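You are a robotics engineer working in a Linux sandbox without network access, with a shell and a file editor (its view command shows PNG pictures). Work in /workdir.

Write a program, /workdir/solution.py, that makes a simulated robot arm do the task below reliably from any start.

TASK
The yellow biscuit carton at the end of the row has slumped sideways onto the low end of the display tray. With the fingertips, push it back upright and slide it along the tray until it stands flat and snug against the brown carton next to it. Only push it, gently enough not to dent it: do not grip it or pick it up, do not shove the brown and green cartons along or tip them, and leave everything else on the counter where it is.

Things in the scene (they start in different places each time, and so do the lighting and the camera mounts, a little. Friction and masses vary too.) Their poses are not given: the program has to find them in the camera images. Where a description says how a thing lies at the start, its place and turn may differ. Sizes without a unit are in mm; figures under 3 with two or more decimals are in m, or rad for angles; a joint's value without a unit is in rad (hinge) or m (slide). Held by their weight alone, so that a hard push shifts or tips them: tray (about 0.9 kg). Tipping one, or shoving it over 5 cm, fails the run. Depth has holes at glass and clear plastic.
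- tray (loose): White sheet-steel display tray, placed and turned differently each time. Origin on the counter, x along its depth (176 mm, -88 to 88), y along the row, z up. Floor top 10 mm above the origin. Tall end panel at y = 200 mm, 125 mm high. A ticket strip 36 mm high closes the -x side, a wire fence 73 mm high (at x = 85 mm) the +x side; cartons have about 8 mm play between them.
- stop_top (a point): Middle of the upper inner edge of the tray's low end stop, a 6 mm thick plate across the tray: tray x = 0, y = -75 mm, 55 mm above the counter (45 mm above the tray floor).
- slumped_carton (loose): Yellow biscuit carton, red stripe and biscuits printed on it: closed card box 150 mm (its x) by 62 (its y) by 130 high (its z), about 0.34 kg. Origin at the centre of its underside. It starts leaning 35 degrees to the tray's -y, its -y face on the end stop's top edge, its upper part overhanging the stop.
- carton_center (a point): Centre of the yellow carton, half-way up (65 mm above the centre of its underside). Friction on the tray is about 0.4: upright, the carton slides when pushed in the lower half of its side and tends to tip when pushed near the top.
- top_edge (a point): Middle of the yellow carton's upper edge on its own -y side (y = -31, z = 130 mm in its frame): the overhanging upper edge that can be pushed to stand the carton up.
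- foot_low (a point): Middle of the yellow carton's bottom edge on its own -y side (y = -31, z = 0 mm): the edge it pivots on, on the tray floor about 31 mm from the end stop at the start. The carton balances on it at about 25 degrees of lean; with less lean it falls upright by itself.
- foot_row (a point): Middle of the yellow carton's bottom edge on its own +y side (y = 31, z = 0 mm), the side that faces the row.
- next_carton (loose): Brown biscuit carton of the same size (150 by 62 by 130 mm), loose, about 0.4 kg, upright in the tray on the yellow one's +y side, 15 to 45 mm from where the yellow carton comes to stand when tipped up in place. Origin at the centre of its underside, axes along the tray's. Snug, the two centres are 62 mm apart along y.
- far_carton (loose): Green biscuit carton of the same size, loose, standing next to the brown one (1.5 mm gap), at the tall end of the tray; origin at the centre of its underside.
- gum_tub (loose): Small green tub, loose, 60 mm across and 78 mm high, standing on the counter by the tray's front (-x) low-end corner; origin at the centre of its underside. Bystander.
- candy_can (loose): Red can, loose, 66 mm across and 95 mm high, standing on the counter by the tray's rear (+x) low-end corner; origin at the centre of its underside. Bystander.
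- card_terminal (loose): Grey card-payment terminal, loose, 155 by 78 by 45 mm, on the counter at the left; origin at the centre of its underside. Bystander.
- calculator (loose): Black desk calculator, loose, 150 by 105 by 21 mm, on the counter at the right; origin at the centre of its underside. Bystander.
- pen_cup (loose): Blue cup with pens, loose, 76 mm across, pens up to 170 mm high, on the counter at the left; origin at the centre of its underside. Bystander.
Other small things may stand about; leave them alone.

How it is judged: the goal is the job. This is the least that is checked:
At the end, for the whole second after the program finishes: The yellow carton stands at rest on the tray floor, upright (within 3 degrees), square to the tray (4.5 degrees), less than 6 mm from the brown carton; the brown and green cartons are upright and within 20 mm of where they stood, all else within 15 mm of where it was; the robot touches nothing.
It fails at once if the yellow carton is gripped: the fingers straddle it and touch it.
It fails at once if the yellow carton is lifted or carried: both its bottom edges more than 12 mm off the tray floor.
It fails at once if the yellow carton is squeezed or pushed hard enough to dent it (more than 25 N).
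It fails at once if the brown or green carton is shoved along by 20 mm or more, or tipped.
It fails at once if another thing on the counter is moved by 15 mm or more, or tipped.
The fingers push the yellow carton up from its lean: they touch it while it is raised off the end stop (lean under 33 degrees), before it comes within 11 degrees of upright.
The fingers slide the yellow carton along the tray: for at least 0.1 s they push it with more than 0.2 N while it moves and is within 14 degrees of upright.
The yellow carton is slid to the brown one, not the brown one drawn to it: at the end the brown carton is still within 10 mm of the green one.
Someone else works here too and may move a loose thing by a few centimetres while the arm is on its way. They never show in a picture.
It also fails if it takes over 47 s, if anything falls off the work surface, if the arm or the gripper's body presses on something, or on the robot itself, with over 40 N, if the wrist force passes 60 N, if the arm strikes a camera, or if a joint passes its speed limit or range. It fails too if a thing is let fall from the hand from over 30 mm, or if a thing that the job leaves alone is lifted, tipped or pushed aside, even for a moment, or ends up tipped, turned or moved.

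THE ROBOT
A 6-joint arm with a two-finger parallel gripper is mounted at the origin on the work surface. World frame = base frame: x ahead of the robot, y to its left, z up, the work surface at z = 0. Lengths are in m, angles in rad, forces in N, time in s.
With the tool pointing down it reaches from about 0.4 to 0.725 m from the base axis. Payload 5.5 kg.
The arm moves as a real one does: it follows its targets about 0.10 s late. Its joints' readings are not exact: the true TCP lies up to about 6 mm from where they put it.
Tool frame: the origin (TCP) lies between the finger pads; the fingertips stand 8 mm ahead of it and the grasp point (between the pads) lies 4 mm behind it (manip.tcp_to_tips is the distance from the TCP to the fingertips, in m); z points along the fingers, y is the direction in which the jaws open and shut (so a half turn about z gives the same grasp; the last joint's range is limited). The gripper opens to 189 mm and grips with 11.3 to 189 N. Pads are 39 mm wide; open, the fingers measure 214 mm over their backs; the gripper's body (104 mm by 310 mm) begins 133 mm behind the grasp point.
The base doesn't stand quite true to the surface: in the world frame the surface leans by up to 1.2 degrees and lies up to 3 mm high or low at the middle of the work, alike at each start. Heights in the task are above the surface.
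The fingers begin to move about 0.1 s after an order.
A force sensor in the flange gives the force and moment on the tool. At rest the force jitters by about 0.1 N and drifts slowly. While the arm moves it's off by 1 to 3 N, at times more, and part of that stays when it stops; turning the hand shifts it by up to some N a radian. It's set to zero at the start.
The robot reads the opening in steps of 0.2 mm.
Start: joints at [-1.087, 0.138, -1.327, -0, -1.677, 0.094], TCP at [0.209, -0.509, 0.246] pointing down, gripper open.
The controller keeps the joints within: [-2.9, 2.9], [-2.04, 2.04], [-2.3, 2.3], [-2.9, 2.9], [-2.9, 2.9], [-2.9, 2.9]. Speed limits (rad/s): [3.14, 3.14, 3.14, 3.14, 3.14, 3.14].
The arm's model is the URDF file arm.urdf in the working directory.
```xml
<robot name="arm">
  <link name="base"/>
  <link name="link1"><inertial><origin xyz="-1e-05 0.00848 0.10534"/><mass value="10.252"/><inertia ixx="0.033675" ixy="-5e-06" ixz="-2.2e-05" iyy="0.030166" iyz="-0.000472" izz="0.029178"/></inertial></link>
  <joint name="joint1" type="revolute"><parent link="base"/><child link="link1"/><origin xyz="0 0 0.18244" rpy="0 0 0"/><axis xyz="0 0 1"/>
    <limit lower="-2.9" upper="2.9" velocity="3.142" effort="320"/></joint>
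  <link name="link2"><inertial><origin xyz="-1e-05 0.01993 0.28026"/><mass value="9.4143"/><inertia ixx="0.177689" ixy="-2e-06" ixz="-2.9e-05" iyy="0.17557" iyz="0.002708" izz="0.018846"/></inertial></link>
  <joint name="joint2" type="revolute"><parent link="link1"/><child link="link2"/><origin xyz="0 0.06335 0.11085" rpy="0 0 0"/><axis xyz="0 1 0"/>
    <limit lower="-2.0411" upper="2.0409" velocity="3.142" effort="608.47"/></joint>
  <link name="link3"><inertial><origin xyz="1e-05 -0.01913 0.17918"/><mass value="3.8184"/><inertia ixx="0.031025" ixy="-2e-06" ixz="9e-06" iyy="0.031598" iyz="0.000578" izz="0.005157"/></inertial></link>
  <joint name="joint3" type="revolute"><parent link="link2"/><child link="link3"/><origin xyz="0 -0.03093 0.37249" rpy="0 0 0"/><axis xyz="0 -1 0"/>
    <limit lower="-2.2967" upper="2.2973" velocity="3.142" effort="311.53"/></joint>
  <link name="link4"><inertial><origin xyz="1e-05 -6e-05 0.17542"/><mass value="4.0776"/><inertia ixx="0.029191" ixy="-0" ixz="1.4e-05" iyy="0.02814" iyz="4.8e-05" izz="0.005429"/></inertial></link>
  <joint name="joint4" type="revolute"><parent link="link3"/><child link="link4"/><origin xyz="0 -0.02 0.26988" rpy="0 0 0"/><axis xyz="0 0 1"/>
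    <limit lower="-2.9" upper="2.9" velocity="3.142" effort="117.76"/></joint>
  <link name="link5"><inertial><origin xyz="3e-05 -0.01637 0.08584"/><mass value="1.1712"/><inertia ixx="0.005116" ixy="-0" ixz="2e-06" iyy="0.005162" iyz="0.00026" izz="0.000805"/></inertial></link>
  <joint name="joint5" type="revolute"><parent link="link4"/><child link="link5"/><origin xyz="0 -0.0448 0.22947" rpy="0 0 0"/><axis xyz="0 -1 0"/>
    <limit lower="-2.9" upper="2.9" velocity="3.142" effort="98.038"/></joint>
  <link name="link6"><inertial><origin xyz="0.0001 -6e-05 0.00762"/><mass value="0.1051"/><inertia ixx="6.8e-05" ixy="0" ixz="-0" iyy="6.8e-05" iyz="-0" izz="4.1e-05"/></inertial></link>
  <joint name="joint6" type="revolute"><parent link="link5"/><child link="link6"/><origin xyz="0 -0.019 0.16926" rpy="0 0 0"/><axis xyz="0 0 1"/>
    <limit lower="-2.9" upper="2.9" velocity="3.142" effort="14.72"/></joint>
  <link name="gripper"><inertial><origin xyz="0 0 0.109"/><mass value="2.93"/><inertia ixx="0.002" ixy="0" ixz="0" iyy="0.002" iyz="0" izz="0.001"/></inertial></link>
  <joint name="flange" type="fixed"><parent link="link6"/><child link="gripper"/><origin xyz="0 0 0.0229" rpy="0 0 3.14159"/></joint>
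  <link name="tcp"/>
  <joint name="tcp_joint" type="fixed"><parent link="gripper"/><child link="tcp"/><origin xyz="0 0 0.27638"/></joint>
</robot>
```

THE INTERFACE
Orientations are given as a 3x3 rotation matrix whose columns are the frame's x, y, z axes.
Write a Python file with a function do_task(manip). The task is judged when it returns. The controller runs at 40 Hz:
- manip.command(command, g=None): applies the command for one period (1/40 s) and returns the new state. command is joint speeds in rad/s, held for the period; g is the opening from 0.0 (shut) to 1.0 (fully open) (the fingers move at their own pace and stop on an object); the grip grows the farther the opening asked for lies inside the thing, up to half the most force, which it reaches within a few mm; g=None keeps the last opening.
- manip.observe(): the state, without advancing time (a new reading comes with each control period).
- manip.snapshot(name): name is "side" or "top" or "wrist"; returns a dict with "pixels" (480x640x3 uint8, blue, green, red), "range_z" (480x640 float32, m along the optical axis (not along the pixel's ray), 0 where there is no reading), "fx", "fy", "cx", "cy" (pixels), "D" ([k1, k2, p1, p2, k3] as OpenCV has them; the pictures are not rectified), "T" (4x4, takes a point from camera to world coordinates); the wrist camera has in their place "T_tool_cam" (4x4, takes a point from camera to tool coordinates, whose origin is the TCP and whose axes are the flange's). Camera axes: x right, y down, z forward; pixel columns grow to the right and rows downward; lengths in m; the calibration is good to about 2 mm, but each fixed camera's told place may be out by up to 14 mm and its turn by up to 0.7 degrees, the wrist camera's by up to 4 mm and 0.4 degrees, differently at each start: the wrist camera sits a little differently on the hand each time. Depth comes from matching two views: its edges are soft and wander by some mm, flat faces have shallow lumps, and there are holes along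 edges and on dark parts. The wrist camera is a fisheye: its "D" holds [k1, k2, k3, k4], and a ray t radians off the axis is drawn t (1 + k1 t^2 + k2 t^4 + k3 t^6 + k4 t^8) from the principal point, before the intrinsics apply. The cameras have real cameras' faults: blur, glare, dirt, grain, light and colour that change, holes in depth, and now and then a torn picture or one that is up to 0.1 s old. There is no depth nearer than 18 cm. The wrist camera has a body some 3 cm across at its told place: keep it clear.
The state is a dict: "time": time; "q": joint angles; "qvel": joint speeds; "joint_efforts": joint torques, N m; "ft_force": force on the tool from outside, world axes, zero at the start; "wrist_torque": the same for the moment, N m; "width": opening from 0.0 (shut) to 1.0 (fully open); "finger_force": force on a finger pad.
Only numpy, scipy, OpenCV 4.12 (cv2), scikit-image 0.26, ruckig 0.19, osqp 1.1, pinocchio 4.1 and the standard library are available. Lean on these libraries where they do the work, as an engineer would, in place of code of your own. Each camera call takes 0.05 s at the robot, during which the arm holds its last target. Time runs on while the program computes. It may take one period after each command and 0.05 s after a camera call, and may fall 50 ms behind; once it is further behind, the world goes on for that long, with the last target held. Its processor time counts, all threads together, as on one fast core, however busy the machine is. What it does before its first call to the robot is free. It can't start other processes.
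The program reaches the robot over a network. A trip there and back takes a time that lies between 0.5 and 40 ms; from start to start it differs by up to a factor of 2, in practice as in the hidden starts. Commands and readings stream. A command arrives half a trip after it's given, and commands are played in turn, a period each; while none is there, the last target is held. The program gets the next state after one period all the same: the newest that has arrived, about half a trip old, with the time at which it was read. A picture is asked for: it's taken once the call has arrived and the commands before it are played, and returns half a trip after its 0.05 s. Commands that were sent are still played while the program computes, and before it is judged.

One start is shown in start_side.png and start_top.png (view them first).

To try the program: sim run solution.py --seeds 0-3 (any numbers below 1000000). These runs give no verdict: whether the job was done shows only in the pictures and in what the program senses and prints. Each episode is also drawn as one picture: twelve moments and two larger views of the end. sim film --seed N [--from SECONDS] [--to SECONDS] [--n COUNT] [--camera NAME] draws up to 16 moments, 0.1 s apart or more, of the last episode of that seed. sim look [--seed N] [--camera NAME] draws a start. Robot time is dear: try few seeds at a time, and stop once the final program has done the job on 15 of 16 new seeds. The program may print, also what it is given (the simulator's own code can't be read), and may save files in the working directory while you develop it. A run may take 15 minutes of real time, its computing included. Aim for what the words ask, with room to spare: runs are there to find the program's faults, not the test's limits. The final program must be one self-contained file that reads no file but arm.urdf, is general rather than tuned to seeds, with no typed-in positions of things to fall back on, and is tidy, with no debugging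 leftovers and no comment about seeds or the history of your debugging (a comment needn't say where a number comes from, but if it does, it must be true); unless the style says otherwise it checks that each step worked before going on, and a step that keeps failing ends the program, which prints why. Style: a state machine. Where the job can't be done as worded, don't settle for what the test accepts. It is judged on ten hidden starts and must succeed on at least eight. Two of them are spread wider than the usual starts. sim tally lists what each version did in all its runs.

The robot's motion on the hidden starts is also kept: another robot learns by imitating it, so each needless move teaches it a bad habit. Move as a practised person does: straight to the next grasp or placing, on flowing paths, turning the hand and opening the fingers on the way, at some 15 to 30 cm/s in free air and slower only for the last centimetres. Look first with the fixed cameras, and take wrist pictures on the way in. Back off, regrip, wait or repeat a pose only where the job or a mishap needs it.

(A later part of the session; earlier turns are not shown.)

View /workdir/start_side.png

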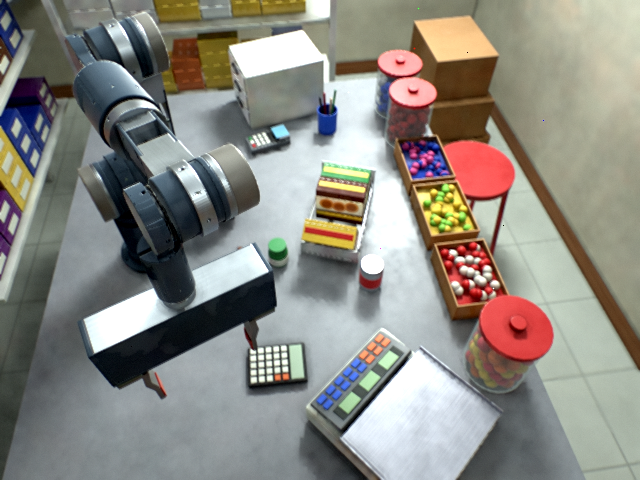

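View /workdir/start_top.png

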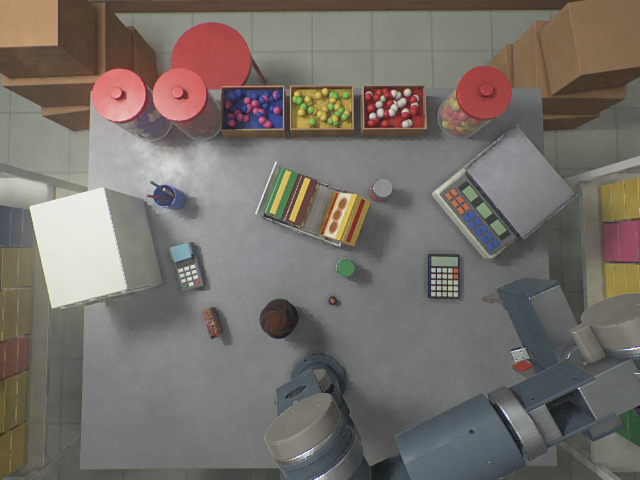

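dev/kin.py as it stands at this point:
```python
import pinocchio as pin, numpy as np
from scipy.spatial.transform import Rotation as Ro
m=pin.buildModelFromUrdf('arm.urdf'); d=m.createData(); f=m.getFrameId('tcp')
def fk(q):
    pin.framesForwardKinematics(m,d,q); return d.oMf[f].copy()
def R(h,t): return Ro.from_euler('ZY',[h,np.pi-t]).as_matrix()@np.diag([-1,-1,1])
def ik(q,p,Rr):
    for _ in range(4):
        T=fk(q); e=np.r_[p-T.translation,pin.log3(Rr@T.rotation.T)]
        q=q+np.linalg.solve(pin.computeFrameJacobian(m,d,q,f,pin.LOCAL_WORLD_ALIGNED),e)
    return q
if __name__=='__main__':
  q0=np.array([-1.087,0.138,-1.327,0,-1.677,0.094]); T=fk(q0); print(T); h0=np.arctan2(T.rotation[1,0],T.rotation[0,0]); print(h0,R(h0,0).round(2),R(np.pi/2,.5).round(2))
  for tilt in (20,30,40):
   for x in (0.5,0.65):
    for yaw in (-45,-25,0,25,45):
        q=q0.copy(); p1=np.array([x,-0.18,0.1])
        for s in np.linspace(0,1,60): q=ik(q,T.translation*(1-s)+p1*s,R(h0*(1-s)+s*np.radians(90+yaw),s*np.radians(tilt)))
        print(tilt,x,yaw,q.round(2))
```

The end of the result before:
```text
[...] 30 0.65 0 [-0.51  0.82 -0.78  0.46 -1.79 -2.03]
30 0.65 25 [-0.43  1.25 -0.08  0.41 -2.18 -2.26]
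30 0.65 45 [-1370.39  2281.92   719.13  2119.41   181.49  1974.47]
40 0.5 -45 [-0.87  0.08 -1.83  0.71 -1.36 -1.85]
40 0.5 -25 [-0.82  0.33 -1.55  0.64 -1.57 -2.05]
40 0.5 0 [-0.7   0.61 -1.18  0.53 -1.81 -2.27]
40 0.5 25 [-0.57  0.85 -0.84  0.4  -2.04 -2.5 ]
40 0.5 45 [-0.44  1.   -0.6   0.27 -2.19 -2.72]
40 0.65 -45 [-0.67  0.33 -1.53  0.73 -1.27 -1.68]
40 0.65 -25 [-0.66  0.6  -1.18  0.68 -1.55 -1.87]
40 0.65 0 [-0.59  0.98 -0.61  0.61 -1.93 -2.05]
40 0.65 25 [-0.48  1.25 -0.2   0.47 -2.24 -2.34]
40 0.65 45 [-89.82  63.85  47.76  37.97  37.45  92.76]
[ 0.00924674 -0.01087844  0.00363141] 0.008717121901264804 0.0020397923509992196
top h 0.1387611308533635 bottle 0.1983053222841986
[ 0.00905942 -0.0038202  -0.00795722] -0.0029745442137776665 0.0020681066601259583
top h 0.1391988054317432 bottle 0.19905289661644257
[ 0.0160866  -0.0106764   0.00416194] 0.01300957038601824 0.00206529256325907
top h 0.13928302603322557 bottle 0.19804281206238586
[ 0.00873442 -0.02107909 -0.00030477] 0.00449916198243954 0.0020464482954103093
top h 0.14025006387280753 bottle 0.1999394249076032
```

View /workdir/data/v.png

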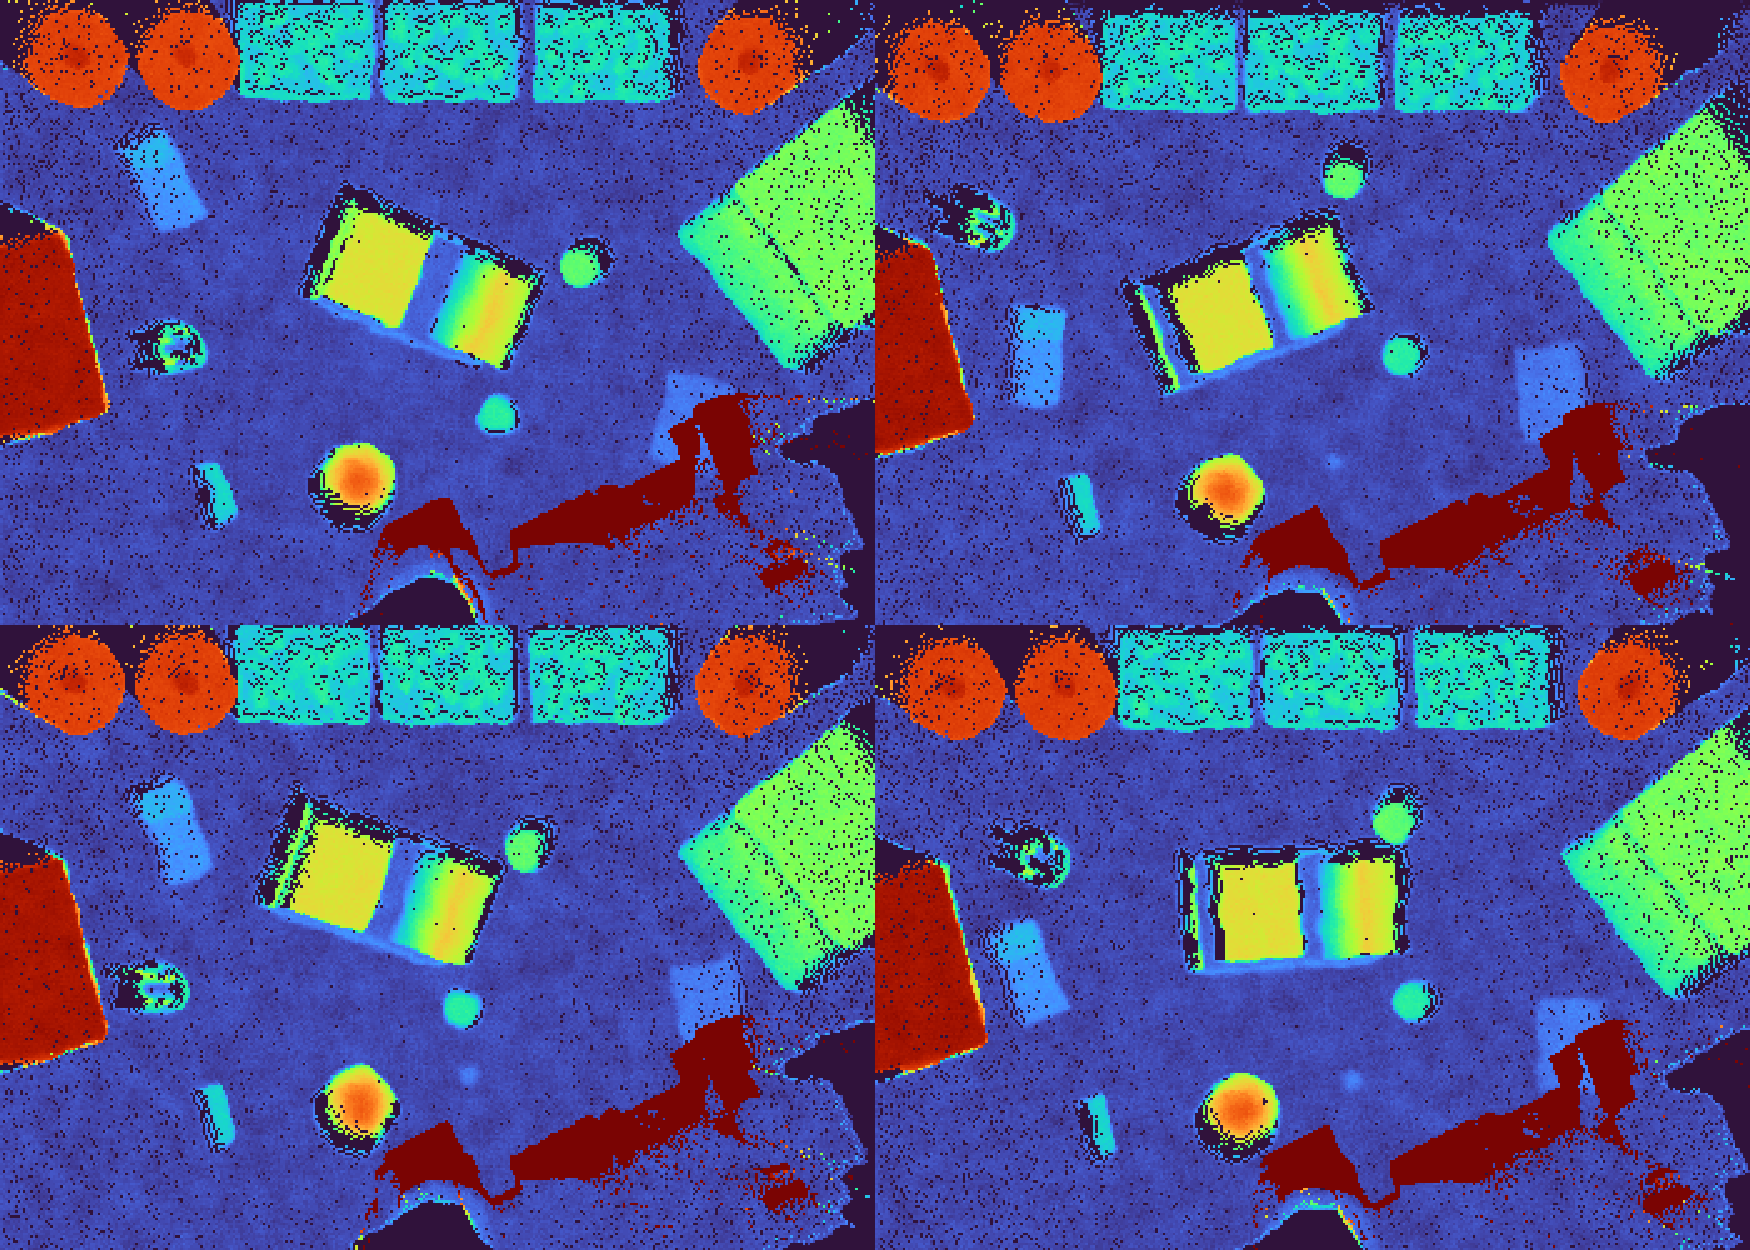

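```bash
cd /workdir; cat > dev/fing.py <<'E'
import pickle, numpy as np, pinocchio as pin
m=pin.buildModelFromUrdf('arm.urdf'); d=m.createData(); f=m.getFrameId('tcp')
def do_task(manip):
    q=manip.observe()['q'].copy(); out=[]; log=[]
    def go(q1,T,g):
        nonlocal q
        n=int(T*40); s=np.linspace(0,1,n+1); s=10*s**3-15*s**4+6*s**5
        for k in range(n): log.append(manip.command((q1-q)*(s[k+1]-s[k])*40,g))
        for k in range(12): log.append(manip.command(np.zeros(6),g))
        q=q1
    for q1,T in (([0,-0.75,-1.6,0,0.72,0],2.5),([0,-0.75,-1.6,0,0.72,1.5708],1.3)):
        q1=np.array(q1); q1[4]=-(np.pi/2-(q1[1]-q1[2]))
        go(q1,T,0.0)
        st=manip.observe(); pin.framesForwardKinematics(m,d,st['q']); print(d.oMf[f],st['q']-q1,st['width'],st['ft_force'])
        out.append((d.oMf[f].homogeneous.copy(),{n:manip.snapshot(n) for n in('top','wrist','side')}))
    pickle.dump((out,log),open('data/fing.pkl','wb'))
E
python - <<'E'
import sys; sys.path.insert(0,'dev')
from kin import *
q1=np.array([0,-0.75,-1.6,0,0.72,0]); q1[4]=-(np.pi/2-(q1[1]-q1[2])); print(q1,fk(q1))
q0=np.array([-1.087,0.138,-1.327,0,-1.677,0.094])
for s in np.linspace(0,1,6): print(fk(q0+(q1-q0)*s).translation)
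E
```

```text
[ 0.         -0.75       -1.6         0.         -0.72079633  0.        ]   R =
          0           0           1
2.65359e-06          -1           0
          1 2.65359e-06           0
  p = 0.589788 -0.05138 0.895399

[ 0.20923262 -0.5086609   0.24642971]
[ 0.35829306 -0.50399174  0.33308806]
[ 0.49637532 -0.44372194  0.44997246]
[ 0.59495769 -0.33297537  0.58994449]
[ 0.63005099 -0.19179114  0.74262858]
[ 0.58978825 -0.05138     0.89539937]
```

```bash
cd /workdir; sim run dev/fing.py --seeds 0; cat > dev/fv.py <<'E'
import pickle,numpy as np,cv2
out,log=pickle.load(open('data/fing.pkl','rb')); ims=[]
for T,d in out:
    s=d['top']; K=np.array([[s['fx'],0,s['cx']],[0,s['fy'],s['cy']],[0,0,1]]); C=np.linalg.inv(s['T'])@T
    # orthographic resample in the tool's mid plane, 0.25 mm / px
    a,b=np.meshgrid(np.arange(-.08,.08,.00025),np.arange(.03,-.17,-.00025))
    ax=1 if abs(T[2,0])>.5 else 0
    P=np.zeros(a.shape+(3,)); P[...,ax]=a; P[...,2]=b
    P=P.reshape(-1,3)@C[:3,:3].T+C[:3,3]
    uv=cv2.projectPoints(P,np.zeros(3),np.zeros(3),K,np.array(s['D']))[0].reshape(a.shape+(2,)).astype('f4')
    im=cv2.remap(s['pixels'],uv,None,cv2.INTER_CUBIC); im=((im/255.)**.7*255).astype('u1')
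    im[::40,::4]=255; im[::4,::40]=255; ims.append(im)
w=np.hstack([d['wrist']['pixels'] for T,d in out])
cv2.imwrite('data/v.png',np.vstack([np.hstack(ims),w]))
print([ (round(l['time'],3),round(l['width'],3)) for l in log[:100:6]])
E
python dev/fv.py
```

View /workdir/data/v.png

```text
seed 0: ran (6.02 s)
  peaks (forces smoothed over 0.04 s; joint_speed as a share of its limit): {'wrist_N': 2.36, 'joint_speed': 0.71}
  printed:
      R =
    -0.000243589 -4.98215e-05            1
    -0.000117537           -1 -4.98501e-05
               1 -0.000117549  0.000243583
      p =   0.589577 -0.0514127   0.895589
     [-7.70640902e-05 -2.84420373e-04  1.15839749e-04  4.12269585e-05
     -1.56677121e-04  8.92404913e-05] 0.002656979210861264 [-0.12875154 -2.25086164 -3.93731373]
      R =
     -7.9593e-05  0.000480327            1
              -1 -0.000456368 -7.93738e-05
      0.00045633           -1  0.000480363
      p =   0.589518 -0.0514313   0.895713
     [-1.16571527e-04 -3.74586758e-04  1.23023265e-04  5.63605104e-05
     -1.72479346e-05 -4.99673537e-04] 0.002656979210861264 [ 0.01024306 -0.3780641   1.55777372]
seed 0 drawn, picture: /workdir/pics/film_5_0.png
1 run
[(0.025, 1.0), (0.175, 0.935), (0.325, 0.71), (0.475, 0.473), (0.625, 0.234), (0.775, 0.026), (0.925, 0.003), (1.075, 0.003), (1.225, 0.003), (1.375, 0.003), (1.525, 0.003), (1.675, 0.003), (1.825, 0.003), (1.975, 0.003), (2.125, 0.003), (2.275, 0.003), (2.425, 0.003)]
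```

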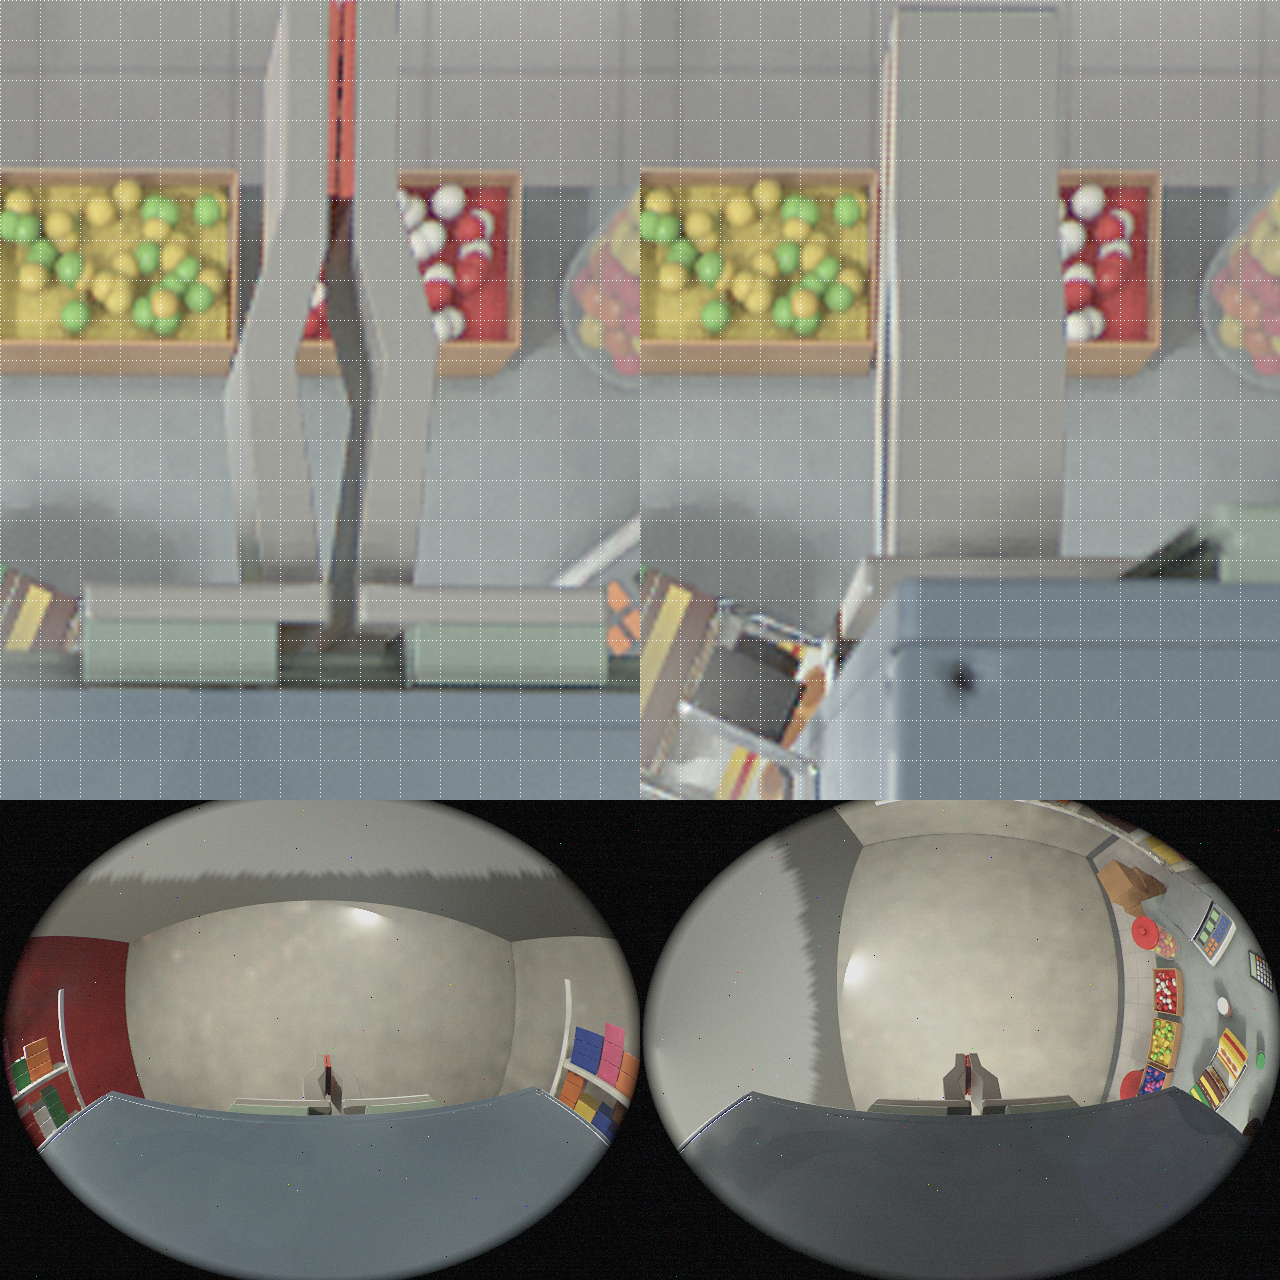

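```bash
cd /workdir; cat > dev/exp1.py <<'E'
import pickle, glob, time
import cv2, numpy as np, pinocchio as pin
from ruckig import Ruckig, InputParameter, OutputParameter, Result
cv2.setNumThreads(1)
DT=.025
m=pin.buildModelFromUrdf('arm.urdf'); d=m.createData(); f=m.getFrameId('tcp')
TIP=np.array([0,-.013,.008])
def fk(q):
    pin.framesForwardKinematics(m,d,q); return d.oMf[f].copy()
def hand(p):
    R=pin.rpy.rpyToMatrix(np.pi+p[4],0,p[3]); return pin.SE3(R,p[:3]-R@TIP)
def ik(q,G):
    for _ in range(3):
        T=fk(q); e=np.r_[G.translation-T.translation,pin.log3(G.rotation@T.rotation.T)]
        q=q+np.linalg.solve(pin.computeFrameJacobian(m,d,q,f,pin.LOCAL_WORLD_ALIGNED),e)
    return q
def find(s):
    v,u=np.nonzero(s['range_z']>0); k=((u+v)%2==0); u=u[k]; v=v[k]; K=np.array([[s['fx'],0,s['cx']],[0,s['fy'],s['cy']],[0,0,1]])
    n=cv2.undistortPoints(np.c_[u,v].astype('f4')[:,None],K,np.array(s['D']))[:,0]
    P=np.c_[n,np.ones(len(n))]*s['range_z'][v,u][:,None]; T=np.array(s['T']); P=P@T[:3,:3].T+T[:3,3]
    P=P[(P[:,0]>.2)&(P[:,0]<.9)&(abs(P[:,1])<.5)]
    A=np.c_[P[:,:2],np.ones(len(P))]; k=abs(P[:,2])<.04
    for t in (.015,.008,.005):
        c=np.linalg.lstsq(A[k],P[k,2],rcond=None)[0]; r=P[:,2]-A@c; k=abs(r)<t
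    C=.005; im=np.full((140,200),-1,'f4'); np.maximum.at(im,(((P[:,0]-.2)/C).astype(int),((P[:,1]+.5)/C).astype(int)),r)
    hi=((im>.11)&(im<.165)).astype('f4')
    a,b=np.mgrid[-44:45,-44:45]*C; best=(-1e9,)
    for yaw in np.radians(np.arange(-180,180,4)):
        x=a*np.cos(yaw)+b*np.sin(yaw); y=-a*np.sin(yaw)+b*np.cos(yaw)
        t=np.where((abs(x)<.095)&(y>-.135)&(y<.16),-1.,0); t[(abs(x)<.075)&(((y>-.118)&(y<-.038))|(y>.063)&(y<.16))]=1; t[(abs(x)<.075)&(y>.033)&(y<.063)]=0
        sc=cv2.filter2D(hi,-1,t,borderType=cv2.BORDER_CONSTANT); i,j=np.unravel_index(sc.argmax(),sc.shape)
        if sc[i,j]>best[0]: best=(sc[i,j],.2+(i+.5)*C,-.5+(j+.5)*C,yaw)
    return best
def do_task(manip):
    st=manip.observe(); q=st['q'].copy(); log=[]; pics=[]
    def snap(n):
        a=manip.observe(); s=manip.snapshot(n); b=manip.observe(); pics.append(dict(name=n,s=s,a=a,b=b,q=q.copy(),i=len(log))); return s
    t0=time.process_time(); sc,x,y,yaw=find(snap('top')); print(sc,x,y,np.degrees(yaw),time.process_time()-t0)
    R=pin.rpy.rpyToMatrix(0,0,yaw); o=np.array([x,y,0])
    T=fk(q); otg=Ruckig(5,DT); i=InputParameter(5); out=OutputParameter(5)
    i.current_position=[*T.act(TIP),np.arctan2(T.rotation[1,0],T.rotation[0,0]),0]
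    i.max_velocity=[.22,.22,.2,1.2,.6]; i.max_acceleration=[.5,.5,.5,2.5,2]; i.max_jerk=[3,3,3,15,10]
    def tick():
        nonlocal q
        r=otg.update(i,out); out.pass_to_input(i); q1=ik(q,hand(np.array(out.new_position))); log.append((manip.command((q1-q)/DT,.01),q1)); q=q1; return r
    def go(p,v,vm):
        i.max_velocity=[vm,vm,vm,1.2,.6]
        i.target_position=[*(o+R@p),yaw,np.radians(18)]; i.target_velocity=[*(R@v),0,0]
        while tick()==Result.Working: pass
    go([0,-.22,.165],[0,.09,-.06],.22); snap('wrist')
    go([0,-.16,.112],[0,.03,0],.1); snap('wrist')
    go([0,-.15,.112],[0,0,0],.03)
    for _ in range(12): tick()
    snap('wrist'); snap('wrist'); snap('top'); snap('side')
    pickle.dump((log,pics,(x,y,yaw)),open(f"data/e{len(glob.glob('data/e*.pkl'))}.pkl",'wb'))
E
sim run dev/exp1.py --seeds 0; sim run dev/exp1.py --seeds 1;  sim run dev/exp1.py --seeds 4
cat > dev/ev.py <<'E'
import pickle,numpy as np,cv2
rows=[]
for k in range(3):
    log,pics,_=pickle.load(open(f'data/e{k}.pkl','rb'))
    print([(round(p['a']['time'],3),round(p['b']['time'],3), round(log[min(p['i'],len(log)-1)][0]['time'],3)) for p in pics])
    s=pics[3]['s']; z=s['range_z']; zz=cv2.applyColorMap(np.clip((z-.15)/.25*255,0,255).astype('u1'),cv2.COLORMAP_TURBO); zz[z==0]=0
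    c=lambda im: cv2.resize(im[120:330,180:520],(640,395),interpolation=cv2.INTER_CUBIC)
    rows.append(np.hstack([c(pics[1]['s']['pixels']),c(s['pixels']),c(zz)]))
rows.append(np.hstack([pickle.load(open(f'data/e{k}.pkl','rb'))[1][5]['s']['pixels'] for k in range(3)]))
cv2.imwrite('data/v.png',np.vstack(rows))
E
python dev/ev.py
```

View /workdir/data/v.png

```text
seed 0: ran (5.11 s, 0.21 s of it while the program computed)
  peaks (forces smoothed over 0.04 s; joint_speed as a share of its limit): {'wrist_N': 3.15, 'joint_speed': 0.12}
  printed:
    923.0 0.5225 -0.017500000000000016 -24.000000000000004 0.33129403699999993
seed 0 drawn, picture: /workdir/pics/film_6_0.png
1 run
seed 1: ran (5.75 s, 0.15 s of it while the program computed)
  peaks (forces smoothed over 0.04 s; joint_speed as a share of its limit): {'wrist_N': 5.09, 'joint_speed': 0.24}
  printed:
    887.0 0.5275000000000001 0.057499999999999996 20.0 0.304132176
seed 1 drawn, picture: /workdir/pics/film_7_1.png
1 run
seed 4: ran (5.49 s, 0.18 s of it while the program computed)
  peaks (forces smoothed over 0.04 s; joint_speed as a share of its limit): {'wrist_N': 4.28, 'joint_speed': 0.14}
  printed:
    909.0 0.6425000000000001 -0.0675 -20.0 0.37346560399999995
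seed 4 drawn, picture: /workdir/pics/film_8_4.png
1 run
[(0.0, 0.05, 0.283), (2.008, 2.067, 2.092), (2.842, 2.892, 2.917), (3.592, 3.65, 3.592), (3.65, 3.7, 3.592), (3.7, 3.75, 3.592), (3.75, 3.808, 3.592)]
[(0.0, 0.058, 0.233), (2.633, 2.692, 2.717), (3.467, 3.525, 3.55), (4.225, 4.283, 4.225), (4.283, 4.342, 4.225), (4.342, 4.4, 4.225), (4.4, 4.45, 4.225)]
[(0.0, 0.058, 0.267), (2.367, 2.425, 2.45), (3.2, 3.267, 3.292), (3.967, 4.025, 3.967), (4.025, 4.083, 3.967), (4.083, 4.133, 3.967), (4.133, 4.192, 3.967)]
```

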